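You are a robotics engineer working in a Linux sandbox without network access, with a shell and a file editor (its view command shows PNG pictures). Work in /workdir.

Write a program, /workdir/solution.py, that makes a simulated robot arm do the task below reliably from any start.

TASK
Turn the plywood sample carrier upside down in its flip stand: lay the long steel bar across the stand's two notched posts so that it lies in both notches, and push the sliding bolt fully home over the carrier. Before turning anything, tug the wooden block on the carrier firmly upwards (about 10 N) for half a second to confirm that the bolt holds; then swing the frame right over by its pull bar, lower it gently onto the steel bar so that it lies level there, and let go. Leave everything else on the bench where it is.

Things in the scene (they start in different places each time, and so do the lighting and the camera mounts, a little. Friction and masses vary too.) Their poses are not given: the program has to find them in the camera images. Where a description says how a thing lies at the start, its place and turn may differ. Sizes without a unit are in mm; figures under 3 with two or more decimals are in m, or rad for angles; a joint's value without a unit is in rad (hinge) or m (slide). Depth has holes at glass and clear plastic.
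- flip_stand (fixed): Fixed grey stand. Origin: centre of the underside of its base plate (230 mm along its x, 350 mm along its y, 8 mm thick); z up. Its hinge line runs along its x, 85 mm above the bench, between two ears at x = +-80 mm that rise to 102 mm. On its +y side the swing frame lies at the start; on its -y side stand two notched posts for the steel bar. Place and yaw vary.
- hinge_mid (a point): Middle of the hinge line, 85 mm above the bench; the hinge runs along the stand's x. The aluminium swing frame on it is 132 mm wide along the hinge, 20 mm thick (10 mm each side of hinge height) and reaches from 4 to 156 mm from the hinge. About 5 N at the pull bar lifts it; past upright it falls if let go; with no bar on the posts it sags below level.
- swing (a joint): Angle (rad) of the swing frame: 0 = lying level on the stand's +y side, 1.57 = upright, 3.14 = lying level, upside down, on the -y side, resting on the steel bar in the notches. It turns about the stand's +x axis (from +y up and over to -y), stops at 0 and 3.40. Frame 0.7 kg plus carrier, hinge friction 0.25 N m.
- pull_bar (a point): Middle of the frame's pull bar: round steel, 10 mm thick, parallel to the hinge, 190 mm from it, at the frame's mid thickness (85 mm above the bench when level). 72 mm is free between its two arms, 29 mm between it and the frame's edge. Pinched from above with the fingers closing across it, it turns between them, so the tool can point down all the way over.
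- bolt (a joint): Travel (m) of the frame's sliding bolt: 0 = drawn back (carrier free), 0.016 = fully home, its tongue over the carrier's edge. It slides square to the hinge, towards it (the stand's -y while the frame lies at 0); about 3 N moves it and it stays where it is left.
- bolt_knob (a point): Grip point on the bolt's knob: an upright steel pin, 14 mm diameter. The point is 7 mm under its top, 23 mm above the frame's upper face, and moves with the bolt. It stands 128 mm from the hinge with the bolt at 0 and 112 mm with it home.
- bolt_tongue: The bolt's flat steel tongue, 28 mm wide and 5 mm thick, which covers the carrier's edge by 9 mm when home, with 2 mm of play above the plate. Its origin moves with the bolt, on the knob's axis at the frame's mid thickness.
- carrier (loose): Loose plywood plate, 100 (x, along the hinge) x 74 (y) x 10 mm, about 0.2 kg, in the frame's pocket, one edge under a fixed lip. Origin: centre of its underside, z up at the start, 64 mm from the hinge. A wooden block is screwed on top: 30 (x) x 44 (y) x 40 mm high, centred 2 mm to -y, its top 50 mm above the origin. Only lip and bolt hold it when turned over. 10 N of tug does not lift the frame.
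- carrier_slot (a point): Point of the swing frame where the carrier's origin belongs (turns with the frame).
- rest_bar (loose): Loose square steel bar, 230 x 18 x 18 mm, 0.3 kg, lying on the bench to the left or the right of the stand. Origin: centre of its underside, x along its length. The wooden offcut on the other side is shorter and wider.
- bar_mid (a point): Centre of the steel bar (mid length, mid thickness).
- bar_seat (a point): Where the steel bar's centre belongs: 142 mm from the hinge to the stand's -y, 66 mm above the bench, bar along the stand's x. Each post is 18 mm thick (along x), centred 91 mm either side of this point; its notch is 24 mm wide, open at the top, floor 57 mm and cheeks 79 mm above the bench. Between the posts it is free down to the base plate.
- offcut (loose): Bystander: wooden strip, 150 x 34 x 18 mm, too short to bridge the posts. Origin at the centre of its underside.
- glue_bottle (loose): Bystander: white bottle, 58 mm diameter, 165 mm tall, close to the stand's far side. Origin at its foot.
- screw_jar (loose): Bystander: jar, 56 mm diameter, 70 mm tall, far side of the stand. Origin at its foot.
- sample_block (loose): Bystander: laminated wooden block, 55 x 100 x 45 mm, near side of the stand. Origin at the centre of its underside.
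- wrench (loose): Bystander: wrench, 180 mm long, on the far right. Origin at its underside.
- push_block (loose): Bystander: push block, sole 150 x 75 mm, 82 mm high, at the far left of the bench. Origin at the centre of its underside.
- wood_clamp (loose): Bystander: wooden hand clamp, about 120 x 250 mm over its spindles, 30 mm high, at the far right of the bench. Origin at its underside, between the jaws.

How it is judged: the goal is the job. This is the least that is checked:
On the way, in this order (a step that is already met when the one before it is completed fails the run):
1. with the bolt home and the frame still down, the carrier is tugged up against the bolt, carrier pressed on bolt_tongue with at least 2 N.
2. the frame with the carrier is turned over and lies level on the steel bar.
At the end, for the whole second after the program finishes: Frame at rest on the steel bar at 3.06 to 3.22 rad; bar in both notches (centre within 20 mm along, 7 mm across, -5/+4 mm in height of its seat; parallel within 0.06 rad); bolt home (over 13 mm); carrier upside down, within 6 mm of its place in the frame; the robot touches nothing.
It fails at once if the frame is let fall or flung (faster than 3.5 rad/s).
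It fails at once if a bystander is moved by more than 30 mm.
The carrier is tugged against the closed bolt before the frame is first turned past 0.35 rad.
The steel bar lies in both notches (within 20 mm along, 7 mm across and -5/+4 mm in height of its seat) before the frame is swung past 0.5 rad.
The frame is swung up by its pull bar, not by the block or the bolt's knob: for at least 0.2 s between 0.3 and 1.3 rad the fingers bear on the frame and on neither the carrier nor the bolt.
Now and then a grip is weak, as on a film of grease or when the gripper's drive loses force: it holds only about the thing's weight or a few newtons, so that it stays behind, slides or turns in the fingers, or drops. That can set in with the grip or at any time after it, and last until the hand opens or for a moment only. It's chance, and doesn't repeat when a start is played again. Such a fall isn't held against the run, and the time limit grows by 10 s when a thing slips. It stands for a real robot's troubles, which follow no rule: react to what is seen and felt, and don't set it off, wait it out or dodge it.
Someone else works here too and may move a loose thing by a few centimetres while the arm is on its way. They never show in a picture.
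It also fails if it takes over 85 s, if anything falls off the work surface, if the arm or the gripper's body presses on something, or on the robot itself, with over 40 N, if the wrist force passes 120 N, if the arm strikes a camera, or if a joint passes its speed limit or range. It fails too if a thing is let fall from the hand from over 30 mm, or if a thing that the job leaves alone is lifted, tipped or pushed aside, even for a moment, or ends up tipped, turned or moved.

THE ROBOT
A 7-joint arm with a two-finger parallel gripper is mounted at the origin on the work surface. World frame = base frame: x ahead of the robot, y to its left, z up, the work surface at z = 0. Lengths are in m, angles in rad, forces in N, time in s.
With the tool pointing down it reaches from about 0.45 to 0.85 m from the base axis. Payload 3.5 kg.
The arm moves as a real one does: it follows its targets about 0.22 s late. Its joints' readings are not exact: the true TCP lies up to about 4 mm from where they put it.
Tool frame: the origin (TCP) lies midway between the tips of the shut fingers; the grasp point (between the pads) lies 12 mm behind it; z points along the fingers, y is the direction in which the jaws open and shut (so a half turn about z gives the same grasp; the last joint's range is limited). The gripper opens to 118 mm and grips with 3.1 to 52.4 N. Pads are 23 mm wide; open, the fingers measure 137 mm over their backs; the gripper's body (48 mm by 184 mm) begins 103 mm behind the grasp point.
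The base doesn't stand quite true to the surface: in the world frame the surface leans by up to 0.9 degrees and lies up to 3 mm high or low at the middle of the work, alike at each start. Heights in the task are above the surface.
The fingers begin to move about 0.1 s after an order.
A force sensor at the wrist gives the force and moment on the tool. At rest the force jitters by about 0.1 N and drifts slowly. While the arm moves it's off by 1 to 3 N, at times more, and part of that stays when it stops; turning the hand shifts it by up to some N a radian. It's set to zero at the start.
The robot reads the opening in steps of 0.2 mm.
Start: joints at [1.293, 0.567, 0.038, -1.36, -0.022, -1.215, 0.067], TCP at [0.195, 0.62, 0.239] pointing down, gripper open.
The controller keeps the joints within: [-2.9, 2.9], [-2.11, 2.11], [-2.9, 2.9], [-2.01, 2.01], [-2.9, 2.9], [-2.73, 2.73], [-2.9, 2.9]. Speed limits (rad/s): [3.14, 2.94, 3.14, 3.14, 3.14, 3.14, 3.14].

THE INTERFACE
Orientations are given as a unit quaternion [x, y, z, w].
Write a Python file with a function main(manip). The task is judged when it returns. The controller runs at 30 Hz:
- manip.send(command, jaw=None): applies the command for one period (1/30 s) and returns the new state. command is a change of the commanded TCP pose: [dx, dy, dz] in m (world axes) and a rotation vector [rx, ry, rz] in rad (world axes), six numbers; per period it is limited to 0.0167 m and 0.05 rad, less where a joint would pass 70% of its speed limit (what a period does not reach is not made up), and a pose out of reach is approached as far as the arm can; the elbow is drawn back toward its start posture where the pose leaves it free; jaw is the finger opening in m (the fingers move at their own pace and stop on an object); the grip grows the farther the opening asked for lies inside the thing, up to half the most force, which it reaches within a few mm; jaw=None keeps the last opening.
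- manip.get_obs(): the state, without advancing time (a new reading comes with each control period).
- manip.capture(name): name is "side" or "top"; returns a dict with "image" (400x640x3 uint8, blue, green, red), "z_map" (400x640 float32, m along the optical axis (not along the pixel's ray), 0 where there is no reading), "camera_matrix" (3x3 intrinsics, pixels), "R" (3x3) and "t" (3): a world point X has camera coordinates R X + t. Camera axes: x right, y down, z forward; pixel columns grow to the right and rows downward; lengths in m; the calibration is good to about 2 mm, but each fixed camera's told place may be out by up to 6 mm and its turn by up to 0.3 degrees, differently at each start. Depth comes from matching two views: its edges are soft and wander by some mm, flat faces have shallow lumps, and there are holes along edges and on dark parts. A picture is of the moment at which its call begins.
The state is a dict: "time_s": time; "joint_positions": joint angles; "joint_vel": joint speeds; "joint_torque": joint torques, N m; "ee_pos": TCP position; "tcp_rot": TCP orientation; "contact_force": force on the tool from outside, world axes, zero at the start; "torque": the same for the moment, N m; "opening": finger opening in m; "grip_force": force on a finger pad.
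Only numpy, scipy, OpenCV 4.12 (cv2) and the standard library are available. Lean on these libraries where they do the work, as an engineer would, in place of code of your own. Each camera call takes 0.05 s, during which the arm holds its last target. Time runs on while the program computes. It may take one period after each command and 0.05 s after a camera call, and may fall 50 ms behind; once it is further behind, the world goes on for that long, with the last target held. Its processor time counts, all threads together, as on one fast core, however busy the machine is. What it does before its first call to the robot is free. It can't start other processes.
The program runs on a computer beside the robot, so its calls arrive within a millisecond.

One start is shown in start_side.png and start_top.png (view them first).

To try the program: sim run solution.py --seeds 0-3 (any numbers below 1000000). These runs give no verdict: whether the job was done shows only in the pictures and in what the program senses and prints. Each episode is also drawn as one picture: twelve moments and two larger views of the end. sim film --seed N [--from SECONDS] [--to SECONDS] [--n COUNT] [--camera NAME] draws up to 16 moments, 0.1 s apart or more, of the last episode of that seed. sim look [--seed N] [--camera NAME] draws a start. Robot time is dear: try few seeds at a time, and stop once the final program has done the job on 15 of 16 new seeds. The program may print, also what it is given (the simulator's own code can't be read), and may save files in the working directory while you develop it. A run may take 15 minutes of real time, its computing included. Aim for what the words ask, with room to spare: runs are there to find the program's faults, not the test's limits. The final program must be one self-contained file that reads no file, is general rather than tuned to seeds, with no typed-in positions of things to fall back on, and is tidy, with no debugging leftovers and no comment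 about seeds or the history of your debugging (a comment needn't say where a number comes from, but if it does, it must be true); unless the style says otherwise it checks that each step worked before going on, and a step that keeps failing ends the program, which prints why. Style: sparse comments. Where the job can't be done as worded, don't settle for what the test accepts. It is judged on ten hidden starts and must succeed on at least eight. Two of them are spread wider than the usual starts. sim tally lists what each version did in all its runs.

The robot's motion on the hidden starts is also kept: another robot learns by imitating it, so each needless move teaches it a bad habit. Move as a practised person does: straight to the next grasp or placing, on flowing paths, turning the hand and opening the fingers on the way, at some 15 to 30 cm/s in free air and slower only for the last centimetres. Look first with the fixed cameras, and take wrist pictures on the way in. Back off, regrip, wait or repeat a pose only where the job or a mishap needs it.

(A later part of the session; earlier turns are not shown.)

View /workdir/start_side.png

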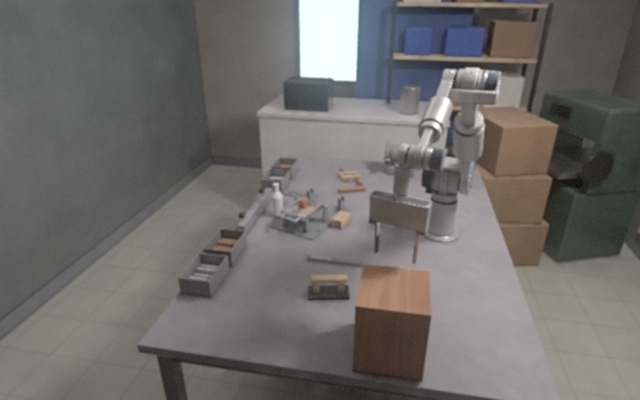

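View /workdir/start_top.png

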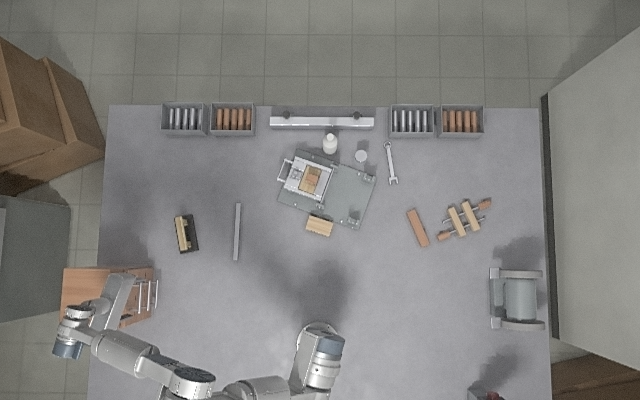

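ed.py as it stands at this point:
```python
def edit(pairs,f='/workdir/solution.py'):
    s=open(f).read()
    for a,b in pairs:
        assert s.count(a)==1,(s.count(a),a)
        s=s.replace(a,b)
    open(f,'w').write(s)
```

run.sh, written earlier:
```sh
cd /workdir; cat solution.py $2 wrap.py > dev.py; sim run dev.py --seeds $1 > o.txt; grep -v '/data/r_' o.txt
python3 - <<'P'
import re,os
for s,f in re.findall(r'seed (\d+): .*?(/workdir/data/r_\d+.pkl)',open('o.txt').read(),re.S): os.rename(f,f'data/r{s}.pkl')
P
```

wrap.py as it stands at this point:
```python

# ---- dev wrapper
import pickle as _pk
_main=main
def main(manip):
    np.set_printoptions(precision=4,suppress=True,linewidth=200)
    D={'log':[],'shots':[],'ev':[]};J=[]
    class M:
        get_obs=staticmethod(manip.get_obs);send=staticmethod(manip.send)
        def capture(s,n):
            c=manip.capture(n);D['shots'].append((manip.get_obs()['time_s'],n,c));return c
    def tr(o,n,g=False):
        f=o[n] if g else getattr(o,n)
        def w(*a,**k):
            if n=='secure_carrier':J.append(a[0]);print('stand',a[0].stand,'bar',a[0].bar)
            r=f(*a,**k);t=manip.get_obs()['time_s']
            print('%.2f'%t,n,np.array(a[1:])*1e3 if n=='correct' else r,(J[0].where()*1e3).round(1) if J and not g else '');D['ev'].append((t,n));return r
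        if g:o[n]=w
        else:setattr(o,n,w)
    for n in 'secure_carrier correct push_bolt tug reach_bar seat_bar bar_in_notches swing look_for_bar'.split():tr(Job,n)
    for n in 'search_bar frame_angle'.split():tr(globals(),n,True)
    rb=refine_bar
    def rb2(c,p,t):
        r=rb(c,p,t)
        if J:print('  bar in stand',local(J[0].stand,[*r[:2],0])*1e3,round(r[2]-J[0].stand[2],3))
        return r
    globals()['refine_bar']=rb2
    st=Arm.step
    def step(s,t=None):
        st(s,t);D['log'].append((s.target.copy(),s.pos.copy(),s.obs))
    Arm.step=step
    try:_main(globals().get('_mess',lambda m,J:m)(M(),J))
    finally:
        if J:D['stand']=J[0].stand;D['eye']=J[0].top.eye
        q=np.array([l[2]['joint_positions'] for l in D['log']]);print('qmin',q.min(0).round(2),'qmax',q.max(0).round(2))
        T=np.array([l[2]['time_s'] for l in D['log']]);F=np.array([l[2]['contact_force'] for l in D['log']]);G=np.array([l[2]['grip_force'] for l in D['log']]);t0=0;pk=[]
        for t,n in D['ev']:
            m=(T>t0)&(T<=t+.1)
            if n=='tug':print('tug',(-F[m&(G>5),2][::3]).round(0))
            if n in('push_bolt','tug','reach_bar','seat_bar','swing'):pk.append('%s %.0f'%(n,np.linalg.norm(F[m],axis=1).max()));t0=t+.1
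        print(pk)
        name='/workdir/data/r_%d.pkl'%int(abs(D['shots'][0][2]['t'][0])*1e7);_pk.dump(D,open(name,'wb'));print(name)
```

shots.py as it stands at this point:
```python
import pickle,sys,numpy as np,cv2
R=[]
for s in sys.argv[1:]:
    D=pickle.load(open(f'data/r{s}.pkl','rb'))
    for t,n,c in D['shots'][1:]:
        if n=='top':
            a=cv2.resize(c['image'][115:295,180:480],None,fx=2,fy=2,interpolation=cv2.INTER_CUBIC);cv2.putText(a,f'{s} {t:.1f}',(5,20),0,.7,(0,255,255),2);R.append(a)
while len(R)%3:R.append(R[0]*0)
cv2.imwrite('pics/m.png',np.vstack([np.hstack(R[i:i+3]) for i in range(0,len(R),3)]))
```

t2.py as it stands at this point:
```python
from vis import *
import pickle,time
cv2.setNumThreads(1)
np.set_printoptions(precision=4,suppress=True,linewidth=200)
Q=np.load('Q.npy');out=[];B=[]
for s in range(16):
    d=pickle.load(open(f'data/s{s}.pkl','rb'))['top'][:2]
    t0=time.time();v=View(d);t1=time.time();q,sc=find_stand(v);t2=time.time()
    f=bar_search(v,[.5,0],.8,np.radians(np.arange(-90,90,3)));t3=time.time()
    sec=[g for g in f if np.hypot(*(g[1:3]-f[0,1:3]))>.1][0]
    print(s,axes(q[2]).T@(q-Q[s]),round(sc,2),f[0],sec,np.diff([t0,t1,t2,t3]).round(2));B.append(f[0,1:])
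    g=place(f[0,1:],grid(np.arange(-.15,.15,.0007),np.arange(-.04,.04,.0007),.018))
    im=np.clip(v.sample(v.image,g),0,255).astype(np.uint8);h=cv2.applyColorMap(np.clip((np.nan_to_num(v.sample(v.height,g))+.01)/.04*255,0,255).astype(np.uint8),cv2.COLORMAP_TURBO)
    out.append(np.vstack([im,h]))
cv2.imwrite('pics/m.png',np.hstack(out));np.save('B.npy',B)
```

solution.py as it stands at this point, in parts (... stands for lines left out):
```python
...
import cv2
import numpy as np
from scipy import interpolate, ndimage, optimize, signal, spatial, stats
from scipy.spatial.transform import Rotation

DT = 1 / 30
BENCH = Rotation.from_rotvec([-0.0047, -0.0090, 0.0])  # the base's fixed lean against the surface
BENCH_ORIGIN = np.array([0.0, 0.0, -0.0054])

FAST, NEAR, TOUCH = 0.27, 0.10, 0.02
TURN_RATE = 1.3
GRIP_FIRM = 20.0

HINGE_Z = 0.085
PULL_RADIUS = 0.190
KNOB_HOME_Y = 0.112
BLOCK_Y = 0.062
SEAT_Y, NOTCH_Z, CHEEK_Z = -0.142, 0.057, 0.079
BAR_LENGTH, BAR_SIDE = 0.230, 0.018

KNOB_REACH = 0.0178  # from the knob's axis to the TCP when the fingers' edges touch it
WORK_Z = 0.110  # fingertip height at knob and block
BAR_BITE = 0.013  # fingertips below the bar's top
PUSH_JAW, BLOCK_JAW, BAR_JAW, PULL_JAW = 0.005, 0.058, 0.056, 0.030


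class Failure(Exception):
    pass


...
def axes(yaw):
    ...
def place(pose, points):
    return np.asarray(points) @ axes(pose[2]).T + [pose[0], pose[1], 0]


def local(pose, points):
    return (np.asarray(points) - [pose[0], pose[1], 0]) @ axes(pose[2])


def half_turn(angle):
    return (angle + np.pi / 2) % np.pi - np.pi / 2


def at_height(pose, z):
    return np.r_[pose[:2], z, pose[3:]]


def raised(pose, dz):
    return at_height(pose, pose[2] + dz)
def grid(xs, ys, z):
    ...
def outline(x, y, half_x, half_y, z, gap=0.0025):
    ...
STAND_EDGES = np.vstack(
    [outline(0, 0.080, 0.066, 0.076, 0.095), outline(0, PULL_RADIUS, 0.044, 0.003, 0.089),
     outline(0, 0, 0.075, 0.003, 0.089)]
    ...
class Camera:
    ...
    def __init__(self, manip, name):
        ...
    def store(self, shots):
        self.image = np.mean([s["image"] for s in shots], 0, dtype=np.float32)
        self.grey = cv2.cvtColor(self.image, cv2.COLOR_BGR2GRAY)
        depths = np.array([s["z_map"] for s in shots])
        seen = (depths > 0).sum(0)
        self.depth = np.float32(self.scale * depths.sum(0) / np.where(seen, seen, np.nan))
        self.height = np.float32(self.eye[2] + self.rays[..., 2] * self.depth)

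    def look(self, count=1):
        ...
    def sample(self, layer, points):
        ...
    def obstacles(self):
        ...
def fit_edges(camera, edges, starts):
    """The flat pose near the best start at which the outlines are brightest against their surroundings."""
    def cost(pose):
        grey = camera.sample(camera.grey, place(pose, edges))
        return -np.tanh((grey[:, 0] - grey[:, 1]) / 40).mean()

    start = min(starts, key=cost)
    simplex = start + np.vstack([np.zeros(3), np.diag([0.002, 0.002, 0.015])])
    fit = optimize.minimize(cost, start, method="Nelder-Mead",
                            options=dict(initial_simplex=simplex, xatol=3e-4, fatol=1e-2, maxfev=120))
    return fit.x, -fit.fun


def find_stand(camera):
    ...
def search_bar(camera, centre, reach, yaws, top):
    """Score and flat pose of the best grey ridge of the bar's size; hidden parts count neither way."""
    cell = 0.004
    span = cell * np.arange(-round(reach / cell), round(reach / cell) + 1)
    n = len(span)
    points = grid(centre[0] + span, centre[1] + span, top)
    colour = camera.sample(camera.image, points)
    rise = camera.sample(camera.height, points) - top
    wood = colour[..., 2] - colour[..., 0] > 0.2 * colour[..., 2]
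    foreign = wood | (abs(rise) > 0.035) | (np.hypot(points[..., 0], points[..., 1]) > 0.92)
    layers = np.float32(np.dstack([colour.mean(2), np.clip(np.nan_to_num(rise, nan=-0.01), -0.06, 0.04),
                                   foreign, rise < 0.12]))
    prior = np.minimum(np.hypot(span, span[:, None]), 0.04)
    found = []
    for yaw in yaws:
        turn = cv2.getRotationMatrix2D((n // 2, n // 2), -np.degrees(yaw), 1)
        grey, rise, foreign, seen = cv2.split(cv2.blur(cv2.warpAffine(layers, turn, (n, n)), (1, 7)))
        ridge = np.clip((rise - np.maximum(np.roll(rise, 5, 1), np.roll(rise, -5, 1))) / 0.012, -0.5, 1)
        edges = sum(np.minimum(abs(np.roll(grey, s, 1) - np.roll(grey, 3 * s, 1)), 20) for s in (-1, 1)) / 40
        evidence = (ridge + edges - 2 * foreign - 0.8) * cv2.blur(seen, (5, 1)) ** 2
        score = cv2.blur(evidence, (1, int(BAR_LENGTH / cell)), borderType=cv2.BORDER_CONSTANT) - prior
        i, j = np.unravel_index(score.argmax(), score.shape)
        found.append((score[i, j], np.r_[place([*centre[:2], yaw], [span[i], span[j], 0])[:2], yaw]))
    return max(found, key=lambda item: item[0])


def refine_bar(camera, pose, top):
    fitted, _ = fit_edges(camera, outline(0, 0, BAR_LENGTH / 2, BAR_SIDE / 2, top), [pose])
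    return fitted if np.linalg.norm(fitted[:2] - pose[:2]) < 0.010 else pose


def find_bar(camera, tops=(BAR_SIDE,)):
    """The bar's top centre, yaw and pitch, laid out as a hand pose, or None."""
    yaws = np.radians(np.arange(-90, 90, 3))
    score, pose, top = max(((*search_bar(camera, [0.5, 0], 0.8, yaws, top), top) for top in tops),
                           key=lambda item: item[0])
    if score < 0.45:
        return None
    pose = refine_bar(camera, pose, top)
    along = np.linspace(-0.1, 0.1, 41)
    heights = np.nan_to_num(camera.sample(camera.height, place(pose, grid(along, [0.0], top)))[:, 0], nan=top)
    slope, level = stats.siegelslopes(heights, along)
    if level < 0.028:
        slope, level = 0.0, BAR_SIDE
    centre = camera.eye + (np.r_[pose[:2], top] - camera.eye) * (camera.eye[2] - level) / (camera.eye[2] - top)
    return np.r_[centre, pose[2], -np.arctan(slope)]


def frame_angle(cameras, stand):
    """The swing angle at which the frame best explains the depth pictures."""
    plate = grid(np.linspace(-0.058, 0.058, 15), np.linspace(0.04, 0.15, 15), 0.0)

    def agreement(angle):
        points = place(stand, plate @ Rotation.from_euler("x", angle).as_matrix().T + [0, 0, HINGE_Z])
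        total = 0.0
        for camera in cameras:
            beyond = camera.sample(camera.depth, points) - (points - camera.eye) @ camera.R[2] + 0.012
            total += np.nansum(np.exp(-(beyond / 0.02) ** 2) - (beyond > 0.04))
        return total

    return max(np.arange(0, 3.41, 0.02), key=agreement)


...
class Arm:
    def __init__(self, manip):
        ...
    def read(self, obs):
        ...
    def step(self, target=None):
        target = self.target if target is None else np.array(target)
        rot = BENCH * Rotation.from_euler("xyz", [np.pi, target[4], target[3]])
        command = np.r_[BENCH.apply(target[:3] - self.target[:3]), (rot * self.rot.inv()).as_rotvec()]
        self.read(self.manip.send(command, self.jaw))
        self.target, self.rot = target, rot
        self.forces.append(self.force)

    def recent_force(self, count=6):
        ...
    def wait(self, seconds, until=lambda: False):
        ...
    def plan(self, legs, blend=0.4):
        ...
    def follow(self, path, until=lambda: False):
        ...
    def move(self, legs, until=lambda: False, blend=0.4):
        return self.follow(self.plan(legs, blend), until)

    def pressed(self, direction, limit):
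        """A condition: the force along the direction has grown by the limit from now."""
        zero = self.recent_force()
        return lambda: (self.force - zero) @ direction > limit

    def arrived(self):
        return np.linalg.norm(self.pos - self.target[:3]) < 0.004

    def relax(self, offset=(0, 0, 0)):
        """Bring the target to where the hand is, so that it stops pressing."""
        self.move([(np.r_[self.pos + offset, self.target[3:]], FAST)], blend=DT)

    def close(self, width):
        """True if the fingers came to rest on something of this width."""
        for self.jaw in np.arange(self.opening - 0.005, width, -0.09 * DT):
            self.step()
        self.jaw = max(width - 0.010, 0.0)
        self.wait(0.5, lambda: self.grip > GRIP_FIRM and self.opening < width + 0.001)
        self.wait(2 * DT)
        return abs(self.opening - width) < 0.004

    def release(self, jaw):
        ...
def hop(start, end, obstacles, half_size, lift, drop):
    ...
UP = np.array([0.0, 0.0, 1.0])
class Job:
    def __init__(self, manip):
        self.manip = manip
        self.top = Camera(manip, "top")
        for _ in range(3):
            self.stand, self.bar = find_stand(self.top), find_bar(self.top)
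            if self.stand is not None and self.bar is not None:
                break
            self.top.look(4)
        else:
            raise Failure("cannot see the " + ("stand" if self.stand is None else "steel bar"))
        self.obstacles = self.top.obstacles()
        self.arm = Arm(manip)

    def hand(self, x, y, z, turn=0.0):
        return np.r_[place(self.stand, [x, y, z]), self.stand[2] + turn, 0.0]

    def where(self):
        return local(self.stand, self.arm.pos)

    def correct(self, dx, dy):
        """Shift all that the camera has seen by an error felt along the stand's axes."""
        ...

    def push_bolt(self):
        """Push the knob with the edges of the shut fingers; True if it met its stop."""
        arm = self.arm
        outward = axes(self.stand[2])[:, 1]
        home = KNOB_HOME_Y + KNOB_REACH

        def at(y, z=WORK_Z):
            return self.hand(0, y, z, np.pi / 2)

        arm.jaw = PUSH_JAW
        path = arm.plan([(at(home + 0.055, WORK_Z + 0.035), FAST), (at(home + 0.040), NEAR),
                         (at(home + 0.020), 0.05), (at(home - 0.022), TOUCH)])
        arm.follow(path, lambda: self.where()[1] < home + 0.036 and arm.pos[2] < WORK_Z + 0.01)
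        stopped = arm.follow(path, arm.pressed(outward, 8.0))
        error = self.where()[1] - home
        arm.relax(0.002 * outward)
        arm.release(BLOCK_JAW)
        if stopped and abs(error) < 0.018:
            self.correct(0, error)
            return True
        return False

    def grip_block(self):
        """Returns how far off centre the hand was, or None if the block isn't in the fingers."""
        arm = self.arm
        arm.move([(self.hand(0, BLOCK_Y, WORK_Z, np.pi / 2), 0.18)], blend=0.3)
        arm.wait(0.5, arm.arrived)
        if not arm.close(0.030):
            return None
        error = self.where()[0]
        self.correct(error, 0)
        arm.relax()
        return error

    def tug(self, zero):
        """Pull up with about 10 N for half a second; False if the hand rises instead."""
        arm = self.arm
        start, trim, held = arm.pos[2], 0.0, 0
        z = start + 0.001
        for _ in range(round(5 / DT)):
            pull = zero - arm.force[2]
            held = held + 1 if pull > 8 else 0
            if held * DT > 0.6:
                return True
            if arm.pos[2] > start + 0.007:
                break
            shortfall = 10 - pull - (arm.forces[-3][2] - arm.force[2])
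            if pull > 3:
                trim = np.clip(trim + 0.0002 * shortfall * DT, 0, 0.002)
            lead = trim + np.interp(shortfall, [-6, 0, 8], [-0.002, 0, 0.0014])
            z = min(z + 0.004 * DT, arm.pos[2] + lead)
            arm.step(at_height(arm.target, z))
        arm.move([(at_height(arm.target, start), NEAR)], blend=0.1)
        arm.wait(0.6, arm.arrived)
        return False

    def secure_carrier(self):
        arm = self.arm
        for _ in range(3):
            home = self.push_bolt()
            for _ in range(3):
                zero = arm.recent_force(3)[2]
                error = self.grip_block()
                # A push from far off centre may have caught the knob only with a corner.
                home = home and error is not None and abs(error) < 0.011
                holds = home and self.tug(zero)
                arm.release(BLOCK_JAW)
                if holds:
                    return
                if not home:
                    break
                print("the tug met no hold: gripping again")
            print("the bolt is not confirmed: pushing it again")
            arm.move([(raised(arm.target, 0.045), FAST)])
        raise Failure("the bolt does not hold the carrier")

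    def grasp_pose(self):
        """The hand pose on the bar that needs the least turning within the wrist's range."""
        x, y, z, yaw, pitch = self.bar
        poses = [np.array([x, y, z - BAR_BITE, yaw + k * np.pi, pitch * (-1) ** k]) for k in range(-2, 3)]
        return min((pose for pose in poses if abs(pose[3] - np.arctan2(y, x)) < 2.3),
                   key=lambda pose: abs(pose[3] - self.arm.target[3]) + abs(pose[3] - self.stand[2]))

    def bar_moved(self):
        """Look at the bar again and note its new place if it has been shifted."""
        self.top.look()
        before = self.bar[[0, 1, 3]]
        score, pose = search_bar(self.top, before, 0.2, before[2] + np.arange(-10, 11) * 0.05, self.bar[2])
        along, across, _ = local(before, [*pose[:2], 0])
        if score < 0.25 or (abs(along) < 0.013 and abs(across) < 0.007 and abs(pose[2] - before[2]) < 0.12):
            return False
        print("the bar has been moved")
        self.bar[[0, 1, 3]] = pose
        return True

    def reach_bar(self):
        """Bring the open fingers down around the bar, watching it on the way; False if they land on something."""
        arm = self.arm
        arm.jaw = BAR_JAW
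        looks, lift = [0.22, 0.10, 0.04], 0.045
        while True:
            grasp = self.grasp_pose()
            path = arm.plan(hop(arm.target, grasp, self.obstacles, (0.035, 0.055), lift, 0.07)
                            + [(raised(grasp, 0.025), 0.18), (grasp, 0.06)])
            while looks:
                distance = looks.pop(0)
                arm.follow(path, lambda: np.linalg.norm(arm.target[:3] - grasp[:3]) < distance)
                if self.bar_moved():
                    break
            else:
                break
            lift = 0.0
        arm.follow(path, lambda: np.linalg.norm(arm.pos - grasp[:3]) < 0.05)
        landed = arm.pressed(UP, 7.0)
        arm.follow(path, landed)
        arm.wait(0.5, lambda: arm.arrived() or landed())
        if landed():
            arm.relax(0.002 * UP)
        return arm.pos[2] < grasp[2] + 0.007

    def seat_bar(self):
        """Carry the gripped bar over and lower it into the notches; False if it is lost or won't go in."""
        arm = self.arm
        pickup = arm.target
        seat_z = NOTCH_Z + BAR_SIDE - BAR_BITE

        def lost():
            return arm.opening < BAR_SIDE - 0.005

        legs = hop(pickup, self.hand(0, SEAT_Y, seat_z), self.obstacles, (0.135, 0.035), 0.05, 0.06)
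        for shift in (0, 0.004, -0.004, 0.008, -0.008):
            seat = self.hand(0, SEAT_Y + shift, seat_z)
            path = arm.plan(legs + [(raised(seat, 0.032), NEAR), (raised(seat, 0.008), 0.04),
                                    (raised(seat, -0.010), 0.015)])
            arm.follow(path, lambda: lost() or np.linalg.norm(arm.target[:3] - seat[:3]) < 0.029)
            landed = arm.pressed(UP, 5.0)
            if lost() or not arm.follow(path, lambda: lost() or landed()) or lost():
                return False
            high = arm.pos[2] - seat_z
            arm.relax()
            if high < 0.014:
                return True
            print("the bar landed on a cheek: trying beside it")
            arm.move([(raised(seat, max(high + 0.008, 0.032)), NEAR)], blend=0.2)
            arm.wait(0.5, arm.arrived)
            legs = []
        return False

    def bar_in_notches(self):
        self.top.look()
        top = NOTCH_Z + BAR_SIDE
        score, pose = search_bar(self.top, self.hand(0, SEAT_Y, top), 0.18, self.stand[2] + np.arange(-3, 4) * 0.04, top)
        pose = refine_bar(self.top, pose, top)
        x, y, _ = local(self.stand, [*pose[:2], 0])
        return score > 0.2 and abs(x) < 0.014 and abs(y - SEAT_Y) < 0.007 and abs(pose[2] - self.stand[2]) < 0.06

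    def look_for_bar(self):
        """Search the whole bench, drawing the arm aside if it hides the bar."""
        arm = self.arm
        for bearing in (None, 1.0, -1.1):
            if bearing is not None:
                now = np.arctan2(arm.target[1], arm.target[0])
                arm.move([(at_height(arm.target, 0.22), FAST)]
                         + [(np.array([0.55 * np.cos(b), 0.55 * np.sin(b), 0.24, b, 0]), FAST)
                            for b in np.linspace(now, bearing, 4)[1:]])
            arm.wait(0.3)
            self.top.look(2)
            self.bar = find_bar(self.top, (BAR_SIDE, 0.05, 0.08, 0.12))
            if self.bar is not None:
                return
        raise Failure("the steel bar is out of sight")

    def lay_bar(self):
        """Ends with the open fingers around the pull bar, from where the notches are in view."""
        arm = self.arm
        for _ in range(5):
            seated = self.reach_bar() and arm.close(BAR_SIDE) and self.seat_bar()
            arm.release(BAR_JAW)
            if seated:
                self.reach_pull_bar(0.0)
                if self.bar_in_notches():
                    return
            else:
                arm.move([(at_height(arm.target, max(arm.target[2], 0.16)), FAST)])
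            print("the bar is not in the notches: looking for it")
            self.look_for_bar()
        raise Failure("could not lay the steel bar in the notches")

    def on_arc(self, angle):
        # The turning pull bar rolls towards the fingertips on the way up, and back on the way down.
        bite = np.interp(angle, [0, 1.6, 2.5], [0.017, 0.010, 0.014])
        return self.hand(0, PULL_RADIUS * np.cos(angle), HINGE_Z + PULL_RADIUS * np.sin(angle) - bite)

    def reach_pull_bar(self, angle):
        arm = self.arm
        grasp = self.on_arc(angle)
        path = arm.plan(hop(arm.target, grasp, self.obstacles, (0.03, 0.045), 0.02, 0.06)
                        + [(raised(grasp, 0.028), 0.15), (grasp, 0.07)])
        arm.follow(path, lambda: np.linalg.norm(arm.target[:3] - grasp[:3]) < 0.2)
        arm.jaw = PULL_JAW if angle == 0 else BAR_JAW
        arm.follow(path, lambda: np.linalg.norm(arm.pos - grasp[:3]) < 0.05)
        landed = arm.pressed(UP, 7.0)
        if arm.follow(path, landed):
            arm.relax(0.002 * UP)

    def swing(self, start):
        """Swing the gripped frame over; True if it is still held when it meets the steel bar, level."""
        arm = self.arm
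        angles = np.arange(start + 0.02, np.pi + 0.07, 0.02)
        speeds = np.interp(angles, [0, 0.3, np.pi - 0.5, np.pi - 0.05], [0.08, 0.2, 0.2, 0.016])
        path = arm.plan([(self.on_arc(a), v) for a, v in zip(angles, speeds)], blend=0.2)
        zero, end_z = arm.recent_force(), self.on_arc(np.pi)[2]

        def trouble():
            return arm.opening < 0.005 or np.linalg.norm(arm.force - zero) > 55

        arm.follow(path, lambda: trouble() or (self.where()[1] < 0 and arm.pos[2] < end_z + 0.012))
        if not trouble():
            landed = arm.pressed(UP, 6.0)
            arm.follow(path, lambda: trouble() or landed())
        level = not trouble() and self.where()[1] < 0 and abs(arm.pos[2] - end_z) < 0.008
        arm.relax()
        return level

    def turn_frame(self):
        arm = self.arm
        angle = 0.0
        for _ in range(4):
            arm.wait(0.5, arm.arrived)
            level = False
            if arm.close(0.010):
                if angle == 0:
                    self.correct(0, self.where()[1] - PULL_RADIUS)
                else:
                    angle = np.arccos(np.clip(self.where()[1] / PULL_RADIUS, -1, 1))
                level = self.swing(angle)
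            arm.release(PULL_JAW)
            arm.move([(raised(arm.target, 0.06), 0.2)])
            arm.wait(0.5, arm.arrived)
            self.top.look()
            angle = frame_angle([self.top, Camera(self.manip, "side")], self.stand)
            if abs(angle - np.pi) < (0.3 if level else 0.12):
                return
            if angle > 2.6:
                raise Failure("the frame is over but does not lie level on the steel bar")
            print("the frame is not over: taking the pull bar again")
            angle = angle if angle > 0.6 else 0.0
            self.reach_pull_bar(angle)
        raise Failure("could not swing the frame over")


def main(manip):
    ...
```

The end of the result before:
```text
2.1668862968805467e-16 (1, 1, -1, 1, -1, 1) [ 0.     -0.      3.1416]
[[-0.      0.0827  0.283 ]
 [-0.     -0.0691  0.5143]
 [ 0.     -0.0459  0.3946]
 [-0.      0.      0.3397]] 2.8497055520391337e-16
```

```bash
cd /workdir; python3 - <<'E'
from ed import edit
s=open('solution.py').read()
def between(a,b): i=s.index(a); return s[i:s.index(b,i)]
edit([
("BAR_BITE = 0.013 ","BAR_BITE = 0.0115 "),
("0.005, 0.058, 0.056","0.005, 0.058, 0.066"),
("GRIP_FIRM = 20.0\n","GRIP_FIRM = 20.0\nINNER_REACH, WRIST_TO_TCP = 0.46, 0.34\n"),
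(between("        seen = (depths > 0).sum(0)","        self.height ="),'''        total, count = depths.sum(0), (depths > 0).sum(0, dtype=np.float32)
        total, count = (np.where(count > 0, layer, cv2.blur(layer, (3, 3))) for layer in (total, count))
        self.depth = np.float32(self.scale * total / np.where(count > 0.1, count, np.nan))
'''),
('''best grey ridge of the bar's size; hidden parts count neither way."""''','''best grey ridge of the bar's size; what the arm hides counts neither way."""'''),
("    prior = np.minimum(np.hypot(span, span[:, None]), 0.04)\n",""),
("borderType=cv2.BORDER_CONSTANT) - prior","borderType=cv2.BORDER_CONSTANT)"),
("def frame_angle(",'''class BarTracker:
    """Finds the bar again by its looks in the camera's last picture, even with most of it behind the arm."""
    CELL, HALF_VIEW, HALF_LENGTH, HALF_WIDTH = 0.003, 64, 42, 7

    def __init__(self, camera, bar):
        self.camera, self.origin = camera, bar[[0, 1, 3]]
        n = self.HALF_VIEW
        span = self.CELL * np.arange(-n, n + 1)
        self.points = place(self.origin, grid(span, span, bar[2]))
        self.ceiling = bar[2] + 0.07
        self.background, seen = self.detail()
        patch = np.s_[n - self.HALF_LENGTH:n + self.HALF_LENGTH + 1, n - self.HALF_WIDTH:n + self.HALF_WIDTH + 1]
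        self.background *= seen
        self.template = self.background[patch].copy()
        self.background[patch] = 0
        self.offset = np.zeros(3)

    def detail(self):
        grey = np.log(self.camera.sample(self.camera.grey, self.points) + 5)
        detail = np.tanh((cv2.GaussianBlur(grey, (0, 0), 0.8) - cv2.GaussianBlur(grey, (0, 0), 2.2)) / 0.06)
        seen = cv2.erode(np.float32(self.camera.sample(self.camera.height, self.points) < self.ceiling), np.ones((3, 3)))
        return detail, seen

    def new_pose(self):
        """The bar's flat pose in a fresh picture if it has clearly changed, else None."""
        self.camera.look()
        detail, seen = self.detail()
        layers = np.dstack([(detail - self.background) * seen, seen])
        yaws = np.linspace(-0.6, 0.6, 41)
        scores = []
        for yaw in yaws:
            turn = cv2.getRotationMatrix2D((self.HALF_VIEW,) * 2, -np.degrees(yaw), 1)
            change, visible = cv2.split(cv2.warpAffine(layers, turn, seen.shape))
            scores.append(2.5 * cv2.matchTemplate(change, self.template, cv2.TM_CCORR)
                          - cv2.matchTemplate(visible, self.template ** 2, cv2.TM_CCORR))
        scores = np.array(scores) / (np.sum(self.template ** 2) + 1e-6)
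        middle = np.array(scores.shape) // 2
        best = np.array(np.unravel_index(scores.argmax(), scores.shape))
        gain = scores.max() - scores[tuple(middle + self.offset)]
        if scores.max() < 0.12 or gain < 0.03 or (abs(best - middle - self.offset) < [3, 2, 2]).all():
            return None
        self.offset = best - middle
        yaw = self.origin[2] + yaws[best[0]]
        return np.r_[place([*self.origin[:2], yaw], [*self.CELL * self.offset[1:], 0])[:2], yaw]


def frame_angle('''.replace("np.zeros(3)","np.zeros(3, int)")),
(between("def half_turn","def at_height"),""),
("np.arange(self.opening - 0.005, width, -0.09 * DT)","np.arange(min(self.opening - 0.005, width + 0.022), width, -0.09 * DT)"),
("        self.arm = Arm(manip)\n",'''        self.arm = Arm(manip)
        # At a stand very near the base, the hand leans so that the wrist stays within reach.
        nearest = np.linalg.norm(place(self.stand, grid([0.0], np.linspace(-1, 1, 9) * PULL_RADIUS, 0)), axis=-1).min()
        self.lean = np.clip((INNER_REACH - nearest) / WRIST_TO_TCP, 0, 0.2)
'''),
('''    def hand(self, x, y, z, turn=0.0):
        return np.r_[place(self.stand, [x, y, z]), self.stand[2] + turn, 0.0]
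''','''    def across(self, y, z):
        """Hand pose on the stand's centre line, jaws closing across the hinge."""
        return np.r_[place(self.stand, [0, y, z]), self.stand[2], self.lean]

    def along(self, y, z=WORK_Z):
        """Hand pose on the stand's centre line, jaws closing along the hinge."""
        return np.r_[place(self.stand, [0, y, z]), self.stand[2] + np.pi / 2, 0.0]
'''),
(between("\n        def at(y, z=WORK_Z)","        arm.follow(path, lambda: self.where()[1] < home"),'''        arm.jaw = PUSH_JAW
        path = arm.plan([(self.along(home + 0.055, WORK_Z + 0.035), FAST), (self.along(home + 0.040), NEAR),
                         (self.along(home + 0.016), 0.05), (self.along(home - 0.028), TOUCH)])
'''),
(between("    def grip_block(self):","    def on_arc("),'''    def grip_block(self):
        """Grip the block and centre on it; False if the hand was so far off that the push is in doubt."""
        if not self.arm.close(0.030):
            return False
        error = self.where()[0]
        self.correct(error, 0)
        self.arm.relax()
        return abs(error) < 0.011

    def tug(self, zero):
        """Pull up with about 10 N for half a second; False if the hand rises instead."""
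        arm = self.arm
        start, trim, held = arm.pos[2], 0.0, 0
        z = start + 0.0018
        for _ in range(round(5 / DT)):
            pull = zero - arm.force[2]
            held = held + 1 if pull > 7.5 else 0
            if held * DT > 0.52:
                return True
            if arm.pos[2] > start + 0.007:
                break
            # Joint friction keeps any overshoot, so the force is approached from below only.
            if pull > 3.5:
                trim = np.clip(trim + 0.0003 * (10 - pull) * DT, 0, 0.002)
            lead = trim + np.interp(pull, [2, 10], [0.0012, 0])
            z = min(z + 0.003 * DT, arm.pos[2] + lead)
            arm.step(at_height(arm.target, z))
        arm.move([(at_height(arm.target, start), NEAR)], blend=0.1)
        arm.wait(0.6, arm.arrived)
        return False

    def secure_carrier(self):
        arm = self.arm
        for _ in range(3):
            home = self.push_bolt()
            for _ in range(3):
                arm.move([(self.along(BLOCK_Y), 0.18)], blend=0.3)
                arm.wait(0.5, arm.arrived)
                zero = arm.recent_force()[2]
                home = self.grip_block() and home
                holds = home and self.tug(zero)
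                arm.release(BLOCK_JAW)
                if holds:
                    return
                if not home:
                    break
                print("the tug met no hold: gripping again")
            print("the bolt is not confirmed: pushing it again")
            arm.move([(raised(arm.target, 0.045), FAST)])
            arm.wait(0.4, arm.arrived)
        raise Failure("the bolt does not hold the carrier")

    def grasp_pose(self):
        """The hand pose on the bar that needs the least turning within the wrist's range."""
        x, y, z, yaw, pitch = self.bar
        poses = [np.array([x, y, z - BAR_BITE, yaw + k * np.pi, pitch * (-1) ** k + self.lean]) for k in range(-2, 3)]
        return min((pose for pose in poses if abs(pose[3] - np.arctan2(y, x)) < 2.3),
                   key=lambda pose: abs(pose[3] - self.arm.target[3]) + abs(pose[3] - self.stand[2]))

    def descend(self, path, grasp):
        """Finish a path down to a grasp; False if the fingers land on something above it."""
        arm = self.arm
        arm.follow(path, arm.within(grasp, 0.05))
        landed = arm.pressed(UP, 7.0)
        arm.follow(path, landed)
        arm.wait(0.5, lambda: arm.arrived() or landed())
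        if landed():
            arm.relax(0.003 * UP)
        return arm.pos[2] < grasp[2] + 0.007

    def reach_bar(self):
        """Bring the open fingers down around the bar, watching it on the way."""
        arm = self.arm
        tracker = BarTracker(self.top, self.bar)

        def approach(lift):
            pose = self.grasp_pose()
            return pose, arm.plan(hop(arm.target, pose, self.obstacles, (0.035, 0.06), lift, 0.06)
                                  + [(raised(pose, 0.025), 0.18), (pose, 0.06)])

        grasp, path = approach(0.045)
        for distance in (0.27, 0.18, 0.12, 0.08):
            arm.follow(path, arm.within(grasp, distance))
            arm.jaw = BAR_JAW
            moved = tracker.new_pose()
            if moved is not None:
                print("the bar has been moved")
                self.bar[[0, 1, 3]] = moved
                shift = self.grasp_pose() - grasp
                if abs(shift[3]) < 1:
                    grasp, path = grasp + shift, bend(path, arm.target, shift)
                else:
                    grasp, path = approach(0.0)
        return self.descend(path, grasp)

    def seat_bar(self):
        """Carry the gripped bar over and lower it into the notches; False if it slips or won't go in."""
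        arm = self.arm
        pickup = arm.target
        seat_z = NOTCH_Z + BAR_SIDE - BAR_BITE

        def lost():
            return arm.opening < BAR_SIDE - 0.005

        legs = hop(pickup, self.across(SEAT_Y, seat_z), self.obstacles, (0.135, 0.035), 0.05, 0.06)
        for shift in (0, 0.004, -0.004, 0.008, -0.008):
            seat = self.across(SEAT_Y + shift, seat_z)
            path = arm.plan(legs + [(raised(seat, 0.032), NEAR), (raised(seat, 0.006), 0.04),
                                    (raised(seat, -0.011), 0.013)])
            if shift == 0:
                close_by = arm.within(pickup, 0.03)
                arm.follow(path, lambda: arm.grip < GRIP_FIRM or not close_by())
                if arm.grip < GRIP_FIRM and not lost():
                    print("the grip on the bar is weak: setting it down")
                    arm.move([(raised(pickup, 0.001), 0.06)], arm.pressed(UP, 7.0), blend=0.2)
                    arm.wait(0.5, arm.arrived)
                    return False
            arm.follow(path, lambda: lost() or np.linalg.norm(arm.target[:3] - seat[:3]) < 0.029)
            landed = arm.pressed(UP, 5.0)
            if not lost():
                arm.follow(path, lambda: lost() or landed())
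            if lost():
                return False
            high = arm.pos[2] - seat_z
            arm.relax()
            if high < 0.014:
                return True
            print("the bar landed on a cheek: trying beside it")
            arm.move([(raised(seat, max(high + 0.008, 0.032)), NEAR)], blend=0.2)
            arm.wait(0.5, arm.arrived)
            legs = []
        return False

    def bar_seated(self):
        x, y, z = local(self.stand, self.bar[:3])
        return (abs(x) < 0.014 and abs(y - SEAT_Y) < 0.009 and z > 0.04
                and abs(np.sin(self.bar[3] - self.stand[2])) < 0.06)

    def check_notches(self):
        """Note where the bar now lies; True if that is in both notches."""
        self.top.look()
        top = NOTCH_Z + BAR_SIDE
        yaws = self.stand[2] + np.linspace(-0.12, 0.12, 7)
        score, pose = search_bar(self.top, self.across(SEAT_Y, top), 0.18, yaws, top)
        if score > 0.4:
            x, y, yaw = refine_bar(self.top, pose, top)
            self.bar = np.array([x, y, top, yaw, 0.0])
        else:
            self.look_for_bar()
        return self.bar_seated()

    def look_for_bar(self):
        """Search the whole bench, drawing the arm aside if it hides the bar."""
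        arm = self.arm
        for aside in (0.0, 0.6, 0.6, -2.0):
            if aside:
                bearings = np.arctan2(arm.target[1], arm.target[0]) + np.linspace(0, aside, 4)[1:]
                arm.move([(at_height(arm.target, 0.21), FAST)]
                         + [(np.array([0.55 * np.cos(b), 0.55 * np.sin(b), 0.23, b, 0]), FAST)
                            for b in np.clip(bearings, -1.0, 1.1)])
            arm.wait(0.4, arm.arrived)
            self.top.look(2)
            self.bar = find_bar(self.top, (BAR_SIDE, 0.06, 0.11))
            if self.bar is not None:
                return
        raise Failure("the steel bar is out of sight")

    def lay_bar(self):
        """Ends with the open fingers around the pull bar, the notches being checked on the way there."""
        arm = self.arm
        for _ in range(5):
            reached = self.reach_bar()
            pickup, laid = arm.target, False
            for _ in range(2):
                if not (reached and arm.close(BAR_SIDE)):
                    break
                laid = self.seat_bar()
                reached = not laid and arm.opening > BAR_SIDE - 0.002 and arm.within(pickup, 0.006)()
                arm.release(0.045)
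            if not laid:
                arm.release(0.045)
                arm.move([(at_height(arm.target, max(arm.target[2], 0.16)), FAST)])
                self.look_for_bar()
                laid = self.bar_seated()
            if laid and self.reach_pull_bar(0.0, self.check_notches):
                return
            print("the bar is not in the notches: taking it again")
        raise Failure("could not lay the steel bar in the notches")

'''),
("self.hand(0, PULL_RADIUS * np","self.across(PULL_RADIUS * np"),
(between("    def reach_pull_bar(","    def swing("),'''    def reach_pull_bar(self, angle, go_on=lambda: True):
        """Bring the open fingers around the pull bar, unless a check made just short of it says no."""
        arm = self.arm
        grasp = self.on_arc(angle)
        path = arm.plan(hop(arm.target, grasp, self.obstacles, (0.03, 0.045), 0.02, 0.06)
                        + [(raised(grasp, 0.030), 0.15), (grasp, 0.07)])
        arm.follow(path, arm.within(grasp, 0.11))
        if not go_on():
            return False
        arm.jaw = PULL_JAW if angle == 0 else BAR_JAW
        self.descend(path, grasp)
        return True

'''),
(between("        def trouble():","    def turn_frame"),'''        def lost():
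            if np.linalg.norm(arm.force - zero) > 90:
                arm.relax()
                raise Failure("the frame is blocked")
            return arm.opening < 0.005

        arm.follow(path, lambda: lost() or (self.where()[1] < 0 and arm.pos[2] < end_z + 0.014))
        if not lost():
            landed = arm.pressed(UP, 6.0)
            arm.follow(path, lambda: lost() or landed())
        if lost():
            return False
        arm.relax()
        return abs(arm.pos[2] - end_z) < 0.010

'''),
('''            arm.wait(0.5, arm.arrived)
            level = False''','''            level = False'''),
("(0.3 if level else 0.12)","(0.3 if level else 0.13)"),
("    def arrived(self):",'''    def within(self, pose, distance):
        """A condition: the hand is this near to the pose."""
        return lambda: np.linalg.norm(self.pos - pose[:3]) < distance

    def arrived(self):'''),
("def hop(",'''def bend(path, now, shift):
    """The rest of a path eased over by a shift, slowed if need be so that this is done in its first third."""
    rest = np.array([now, *path, ])
    needed = 1.5 * max(np.linalg.norm(shift[:3]) / 0.15, abs(shift[3]) / 0.8, 0.15) / DT
    count = max(len(rest), round(3 * needed))
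    rest = ndimage.zoom(rest, (count / len(rest), 1), order=1, mode="nearest")
    ease = (1 - np.cos(np.pi * np.minimum(np.linspace(0, 3, len(rest)), 1))) / 2
    return iter((rest + ease[:, None] * shift)[1:])


def hop('''.replace("*path, ]","*path]")),
# a step never asks for more than the controller takes in one period
('''        target = self.target if target is None else np.array(target)
''','''        change = np.zeros(5) if target is None else target - self.target
        excess = max(1.0, np.linalg.norm(change[:3]) / 0.016, np.linalg.norm(change[3:]) / 0.048)
        target = self.target + change / excess
'''),
('''    pose = refine_bar(camera, pose, top)
    along = np.linspace(-0.1, 0.1, 41)
''','''    pose = refine_bar(camera, pose, top)
    if (camera.sample(camera.height, place(pose, grid([-0.125, 0.125], [0.0], top))) > 0.2).any():
        return None
    along = np.linspace(-0.1, 0.1, 41)
'''),
('''laid out as a hand pose, or None."""''','''laid out as a hand pose; None unless both its ends are in view."""'''),
('''        self.move([(np.r_[self.pos + offset, self.target[3:]], FAST)], blend=DT)''','''        self.step(np.r_[self.pos + offset, self.target[3:]])'''),
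])
edit([("bar_in_notches","check_notches"),("    for n in 'search_bar","    tr(BarTracker,'new_pose')\n    for n in 'search_bar")],'wrap.py')
E
cat > t3.py <<'E'
import pickle,sys,time
src=open('solution.py').read().replace("        if scores.max() < 0.12","        print('   ',round(float(scores.max()),2),round(float(gain),2),best-middle,end=' ')\n        if scores.max() < 0.12")
exec(src);cv2.setNumThreads(1);np.set_printoptions(precision=4,suppress=True)
class M:
    def __init__(s,L):s.L=list(L)
    def capture(s,n):return s.L.pop(0)
for s in sys.argv[1:]:
    D=pickle.load(open(f'data/r{s}.pkl','rb'));te=[t for t,n in D['ev'] if n=='reach_bar'][0]
    m=M(c for t,n,c in D['shots'] if t<te);c=Camera(m,'top');b=find_bar(c);print(s,b);tr=BarTracker(c,b)
    while m.L:t=time.time();r=tr.new_pose();print(r,round(time.time()-t,3))
if len(sys.argv)==1:
  for s in range(16):
    c=Camera(M(pickle.load(open(f'data/s{s}.pkl','rb'))['top']),'top');q=find_stand(c);b=find_bar(c);c.look(2)
    print(s,q,find_stand(c)-q,b,find_bar(c,(.018,.06,.11))-b)
E
python3 t3.py 0 1 2 3 4; python3 t3.py
```

```text
0 [ 0.5054 -0.2789  0.018   0.2324 -0.    ]
    1.45 0.0 [0 0 0] None 0.028
    1.02 0.0 [0 0 0] None 0.022
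1 [ 0.4449  0.2574  0.018   0.9218 -0.    ]
    1.22 0.0 [0 0 0] None 0.024
    0.3 0.0 [0 0 0] None 0.022
    0.71 0.0 [0 0 0] None 0.022
2 [ 0.4663  0.4587  0.018  -0.7186 -0.    ]
    0.72 0.0 [0 0 0] None 0.024
    0.39 0.33 [0 6 1] [ 0.4818  0.4491 -0.7186] 0.025
    0.76 0.0 [0 6 1] None 0.024
3 [ 0.5264  0.486   0.018  -0.1268 -0.    ]
    0.93 1.97 [ 0 -5  6] [ 0.5138  0.5058 -0.1268] 0.022
    0.28 0.0 [ 0 -5  6] None 0.022
    0.74 0.0 [ 0 -5  6] None 0.022
4 [ 0.5646 -0.4118  0.018  -1.0364 -0.    ]
    1.51 0.0 [0 0 0] None 0.024
    0.74 0.0 [0 0 0] None 0.024
    0.01 0.01 [-13 -18  -5] None 0.024
0 [0.5965 0.0464 0.0819] [-0.0001  0.      0.0003] [ 0.5059 -0.2789  0.018   0.2342 -0.    ] [-0.0002  0.      0.     -0.001   0.    ]
1 [ 0.5328 -0.1134 -0.2478] [ 0.0005 -0.0002  0.0027] [ 0.4451  0.2573  0.018   0.923  -0.    ] [0.0001 0.0002 0.     0.0006 0.    ]
2 [ 0.4562 -0.1191 -0.2854] [ 0.0003 -0.      0.001 ] [ 0.4663  0.4584  0.018  -0.7182 -0.    ] [-0.0001  0.0002  0.      0.0002  0.    ]
3 [ 0.481  -0.0189 -0.2896] [-0.0001  0.      0.    ] [ 0.5261  0.4861  0.018  -0.1267 -0.    ] [ 0.0002 -0.      0.     -0.0005  0.    ]
4 [ 0.477   0.1002 -0.2972] [-0.     -0.     -0.0005] [ 0.5647 -0.412   0.018  -1.0371 -0.    ] [ 0.0001 -0.0003  0.      0.0003  0.    ]
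5 [ 0.4621  0.123  -0.1568] [-0.0001  0.      0.    ] [ 0.5879 -0.3767  0.018  -0.5891 -0.    ] [ 0.0001 -0.      0.      0.      0.    ]
6 [ 0.4989  0.0596 -0.0805] [-0.0001 -0.0001 -0.0022] [ 0.3809  0.3925  0.018  -1.0658 -0.    ] [-0.0003  0.0004  0.     -0.0006  0.    ]
7 [ 0.5482  0.067  -0.021 ] [ 0.0001 -0.      0.0004] [ 0.548  -0.3962  0.018  -1.0149 -0.    ] [-0.0001  0.0003  0.     -0.0002  0.    ]
8 [ 0.5417 -0.0272  0.1942] [-0.0001  0.0001 -0.0005] [ 0.5368  0.3593  0.018   1.1465 -0.    ] [0.0001 0.0003 0.     0.0005 0.    ]
9 [0.512  0.0435 0.1585] [-0.     -0.0001  0.0002] [ 0.4734 -0.4063  0.018   1.1003 -0.    ] [-0.0001 -0.0001  0.      0.0001  0.    ]
10 [0.4529 0.0295 0.092 ] [0.     0.     0.0012] [ 0.4795 -0.3068  0.018   0.286  -0.    ] [0.0106 0.0007 0.     0.0281 0.    ]
11 [ 0.5846 -0.1047 -0.332 ] [-0.0001 -0.     -0.0035] [ 0.4297 -0.4522  0.018   0.9006 -0.    ] [ 0.0001  0.      0.     -0.0009  0.    ]
12 [ 0.5986  0.0344 -0.2263] [-0.0001  0.0001 -0.0013] [ 0.5419 -0.3944  0.018  -1.4582 -0.    ] [ 0.     -0.0001  0.     -0.0004  0.    ]
13 [ 0.5529 -0.0295 -0.1691] [ 0.      0.0001 -0.0008] [ 0.5035  0.2939  0.018   0.2484 -0.    ] [-0.0001 -0.      0.      0.0003  0.    ]
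14 [0.5197 0.0537 0.2532] [ 0.     -0.      0.0015] [ 0.5161  0.4431  0.018   1.1543 -0.    ] [ 0.0001 -0.0001  0.      0.0013  0.    ]
15 [ 0.6379  0.0147 -0.054 ] [0.     0.     0.0001] [ 0.4817  0.2924  0.018  -0.0218 -0.    ] [ 0.0001 -0.      0.     -0.0008  0.    ]
```

```bash
cd /workdir; python3 - <<'E'
from ed import edit
edit([('''    fitted, _ = fit_edges(camera, outline(0, 0, BAR_LENGTH / 2, BAR_SIDE / 2, top), [pose])
    return fitted if np.linalg.norm(fitted[:2] - pose[:2]) < 0.010 else pose
''','''    starts = [np.r_[place(pose, [dx, 0, 0])[:2], pose[2] + turn] for dx in (-0.006, 0, 0.006) for turn in (-0.03, 0, 0.03)]
    fitted, _ = fit_edges(camera, outline(0, 0, BAR_LENGTH / 2, BAR_SIDE / 2, top), starts)
    return fitted if np.linalg.norm(fitted[:2] - pose[:2]) < 0.016 else pose
''')])
edit([("'search_bar frame_angle'","'frame_angle'"),("            print('%.2f'%t,n,","            if not(r is None and n in('new_pose','secure_carrier')):print('%.2f'%t,n,"),("else '');D['ev']","else '')\n            D['ev']")],'wrap.py')
E
python3 t3.py | cut -d']' -f3-; bash run.sh 2,4,5,10 || true
```

```text
 [ 0.5059 -0.2789  0.018   0.2331 -0.    ] [0.0002 0.0002 0.     0.0001 0.    ]
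 [ 0.445   0.2571  0.018   0.9221 -0.    ] [0.0003 0.0002 0.     0.0026 0.    ]
 [ 0.4663  0.4585  0.018  -0.7179 -0.    ] [-0.     -0.0001  0.      0.0002  0.    ]
 [ 0.526   0.4861  0.018  -0.1275 -0.    ] [-0.      0.      0.      0.0003  0.    ]
 [ 0.5647 -0.412   0.018  -1.0371 -0.    ] [ 0.0001 -0.0003  0.      0.0003  0.    ]
 [ 0.5879 -0.3767  0.018  -0.5891 -0.    ] [ 0.0001 -0.      0.      0.      0.    ]
 [ 0.3808  0.3928  0.018  -1.0669 -0.    ] [-0.0001  0.0001  0.     -0.      0.    ]
 [ 0.548  -0.3962  0.018  -1.0148 -0.    ] [-0.0001  0.0001  0.     -0.0008  0.    ]
 [ 0.5368  0.3594  0.018   1.1469 -0.    ] [-0.      0.0001  0.     -0.0001  0.    ]
 [ 0.4734 -0.4063  0.018   1.1003 -0.    ] [-0.0001 -0.0001  0.      0.0001  0.    ]
 [ 0.4794 -0.3068  0.018   0.2855 -0.    ] [ 0.      0.0003  0.     -0.0007  0.    ]
 [ 0.4297 -0.4522  0.018   0.9006 -0.    ] [ 0.0001  0.      0.     -0.0009  0.    ]
 [ 0.5419 -0.3944  0.018  -1.4582 -0.    ] [ 0.0001  0.      0.     -0.001   0.    ]
 [ 0.5035  0.2939  0.018   0.2484 -0.    ] [-0.0002 -0.0001  0.     -0.0007  0.    ]
 [ 0.5161  0.4431  0.018   1.1543 -0.    ] [0.0001 0.     0.     0.0014 0.    ]
 [ 0.4819  0.2925  0.018  -0.0233 -0.    ] [-0.     -0.0001  0.      0.0007  0.    ]
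seed 2: ran (28.07 s, 0.47 s of it while the program computed)
  peaks (forces smoothed over 0.04 s; joint_speed as a share of its limit): {'wrist_N': 33.99, 'joint_speed': 0.44}; upsets: ['rest_bar was moved 19 mm at 10.9 s']
  printed:
    stand [ 0.4564 -0.1189 -0.2851] bar [ 0.4663  0.4587  0.018  -0.7183 -0.    ]
    5.55 correct [ 0.     -6.1862] [  1.1 129.3 110.1]
    5.55 push_bolt True [  1.1 129.3 110.1]
    6.88 correct [-0.149  0.   ] [  0.   62.4 110. ]
    8.75 tug True [ -1.4  61.7 112.2]
    11.05 new_pose [ 0.4799  0.4432 -0.7183] [-106.1  415.4  103.8]
    the bar has been moved
    12.35 reach_bar True [-135.   553.     9.9]
    17.75 seat_bar True [   0.1 -141.8   61.4]
      bar in stand [  -0.0202 -144.6834    0.    ] 0.006
    19.60 check_notches True [ -2.8 133.9 160.1]
    20.87 correct [0.     0.6433] [  0.2 190.   68.5]
    25.53 swing True [  -0.2 -189.3   74.5]
    26.72 frame_angle 3.12 
    done
    qmin [-0.41  0.3  -0.46 -1.97 -0.03 -1.22 -1.48] qmax [ 1.29  0.92  0.04 -1.36  0.42 -0.62  1.33]
    tug [-1. -0. -0.  2.  2.  2.  3.  3.  2.  4.  8.  6.  7.  7.  7. 18. 21. 22. 23. 23. 23.]
    ['push_bolt 12', 'tug 24', 'reach_bar 5', 'seat_bar 29', 'swing 35']
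seed 4: ran (25.95 s, 0.42 s of it while the program computed)
  peaks (forces smoothed over 0.04 s; joint_speed as a share of its limit): {'wrist_N': 40.23, 'joint_speed': 0.22}
  printed:
    stand [ 0.4767  0.1004 -0.2983] bar [ 0.5646 -0.4118  0.018  -1.0364 -0.    ]
    4.78 correct [ 0.     -2.8839] [  0.2 129.  110.6]
    4.78 push_bolt True [  0.2 129.  110.6]
    6.11 correct [-0.0779  0.    ] [ -0.   62.4 110.3]
    7.54 tug True [ -0.5  61.4 112.6]
    11.34 reach_bar True [ 235.2 -463.5   10. ]
    15.64 seat_bar True [   0.1 -141.7   60.3]
      bar in stand [   2.2663 -142.498     0.    ] 0.001
    17.49 check_notches True [  2.5 137.8 159.2]
    18.82 correct [0.     1.5045] [  0.2 190.   67.9]
    23.43 swing True [   1.  -189.1   79.5]
    24.57 frame_angle 3.14 
    done
    qmin [-0.54  0.3  -0.38 -2.   -0.03 -1.22 -0.94] qmax [ 1.29  0.98  0.04 -1.21  0.32 -0.68  0.72]
    tug [ 0.  1.  2.  2.  2.  2.  2.  2.  2.  7.  9. 17. 19. 20. 21. 23.]
    ['push_bolt 13', 'tug 24', 'reach_bar 24', 'seat_bar 37', 'swing 49']
seed 5: ran (25.8 s, 0.47 s of it while the program computed)
  peaks (forces smoothed over 0.04 s; joint_speed as a share of its limit): {'wrist_N': 43.6, 'joint_speed': 0.2}
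  printed:
    stand [ 0.4616  0.1232 -0.1566] bar [ 0.5878 -0.3766  0.018  -0.5885 -0.    ]
    4.65 correct [ 0.     -3.2114] [  0.7 128.6 110.4]
    4.65 push_bolt True [  0.7 128.6 110.4]
    5.98 correct [0.1435 0.    ] [  0.   62.3 110.1]
    7.45 tug True [ -0.8  61.3 112.4]
    11.25 reach_bar True [ 203.4 -473.7    9.6]
    15.55 seat_bar True [   0.1 -141.8   59.9]
      bar in stand [   2.6453 -143.1735    0.    ] -0.002
    17.37 check_notches True [  2.4 128.3 158.4]
    18.67 correct [0.     1.4667] [  0.1 190.   67.4]
    23.27 swing True [   1.8 -189.2   79.6]
    24.42 frame_angle 3.16 
    done
    qmin [-0.46  0.29 -0.38 -2.   -0.03 -1.22 -1.02] qmax [ 1.29  0.97  0.04 -1.24  0.29 -0.66  0.64]
    tug [-0.  1.  2.  2.  2.  2.  2.  2.  2.  2.  8. 14. 18. 20. 21. 23. 25.]
    ['push_bolt 12', 'tug 25', 'reach_bar 7', 'seat_bar 34', 'swing 47']
seed 10: ran (25.27 s, 0.43 s of it while the program computed)
  peaks (forces smoothed over 0.04 s; joint_speed as a share of its limit): {'wrist_N': 34.6, 'joint_speed': 0.25}
  printed:
    stand [0.4528 0.0298 0.0927] bar [ 0.4792 -0.3066  0.018   0.2859 -0.    ]
    4.44 correct [0.    3.765] [  1.5 128.8 110.1]
    4.44 push_bolt True [  1.5 128.8 110.1]
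    5.81 correct [-0.3419  0.    ] [ -0.   62.5 110.2]
    7.91 tug True [ -1.4  62.5 112.7]
    11.07 reach_bar True [  -4.  -337.3    9.9]
    14.57 seat_bar True [   0.2 -141.8   61.1]
      bar in stand [   2.5546 -142.6486    0.    ] 0.001
    16.43 check_notches True [ -2.4 130.8 157. ]
    17.69 correct [0.     0.9597] [  0.3 190.   68.5]
    22.73 swing True [   0.4 -189.7   69. ]
    23.91 frame_angle 3.18 
    done
    qmin [-0.31  0.32 -0.48 -2.   -0.03 -1.22 -1.54] qmax [ 1.29  0.81  0.04 -1.36  0.42 -0.65  0.16]
    tug [-5. -9. -9. -3.  2.  2.  2.  2.  2.  2.  2.  2.  2.  2.  2.  2.  2.  9. 17. 20. 21. 23. 23. 24.]
    ['push_bolt 15', 'tug 25', 'reach_bar 3', 'seat_bar 30', 'swing 36']
seed 2 drawn, picture: /workdir/pics/film_27_2.png
seed 4 drawn, picture: /workdir/pics/film_27_4.png
seed 5 drawn, picture: /workdir/pics/film_27_5.png
seed 10 drawn, picture: /workdir/pics/film_27_10.png
4 run
```

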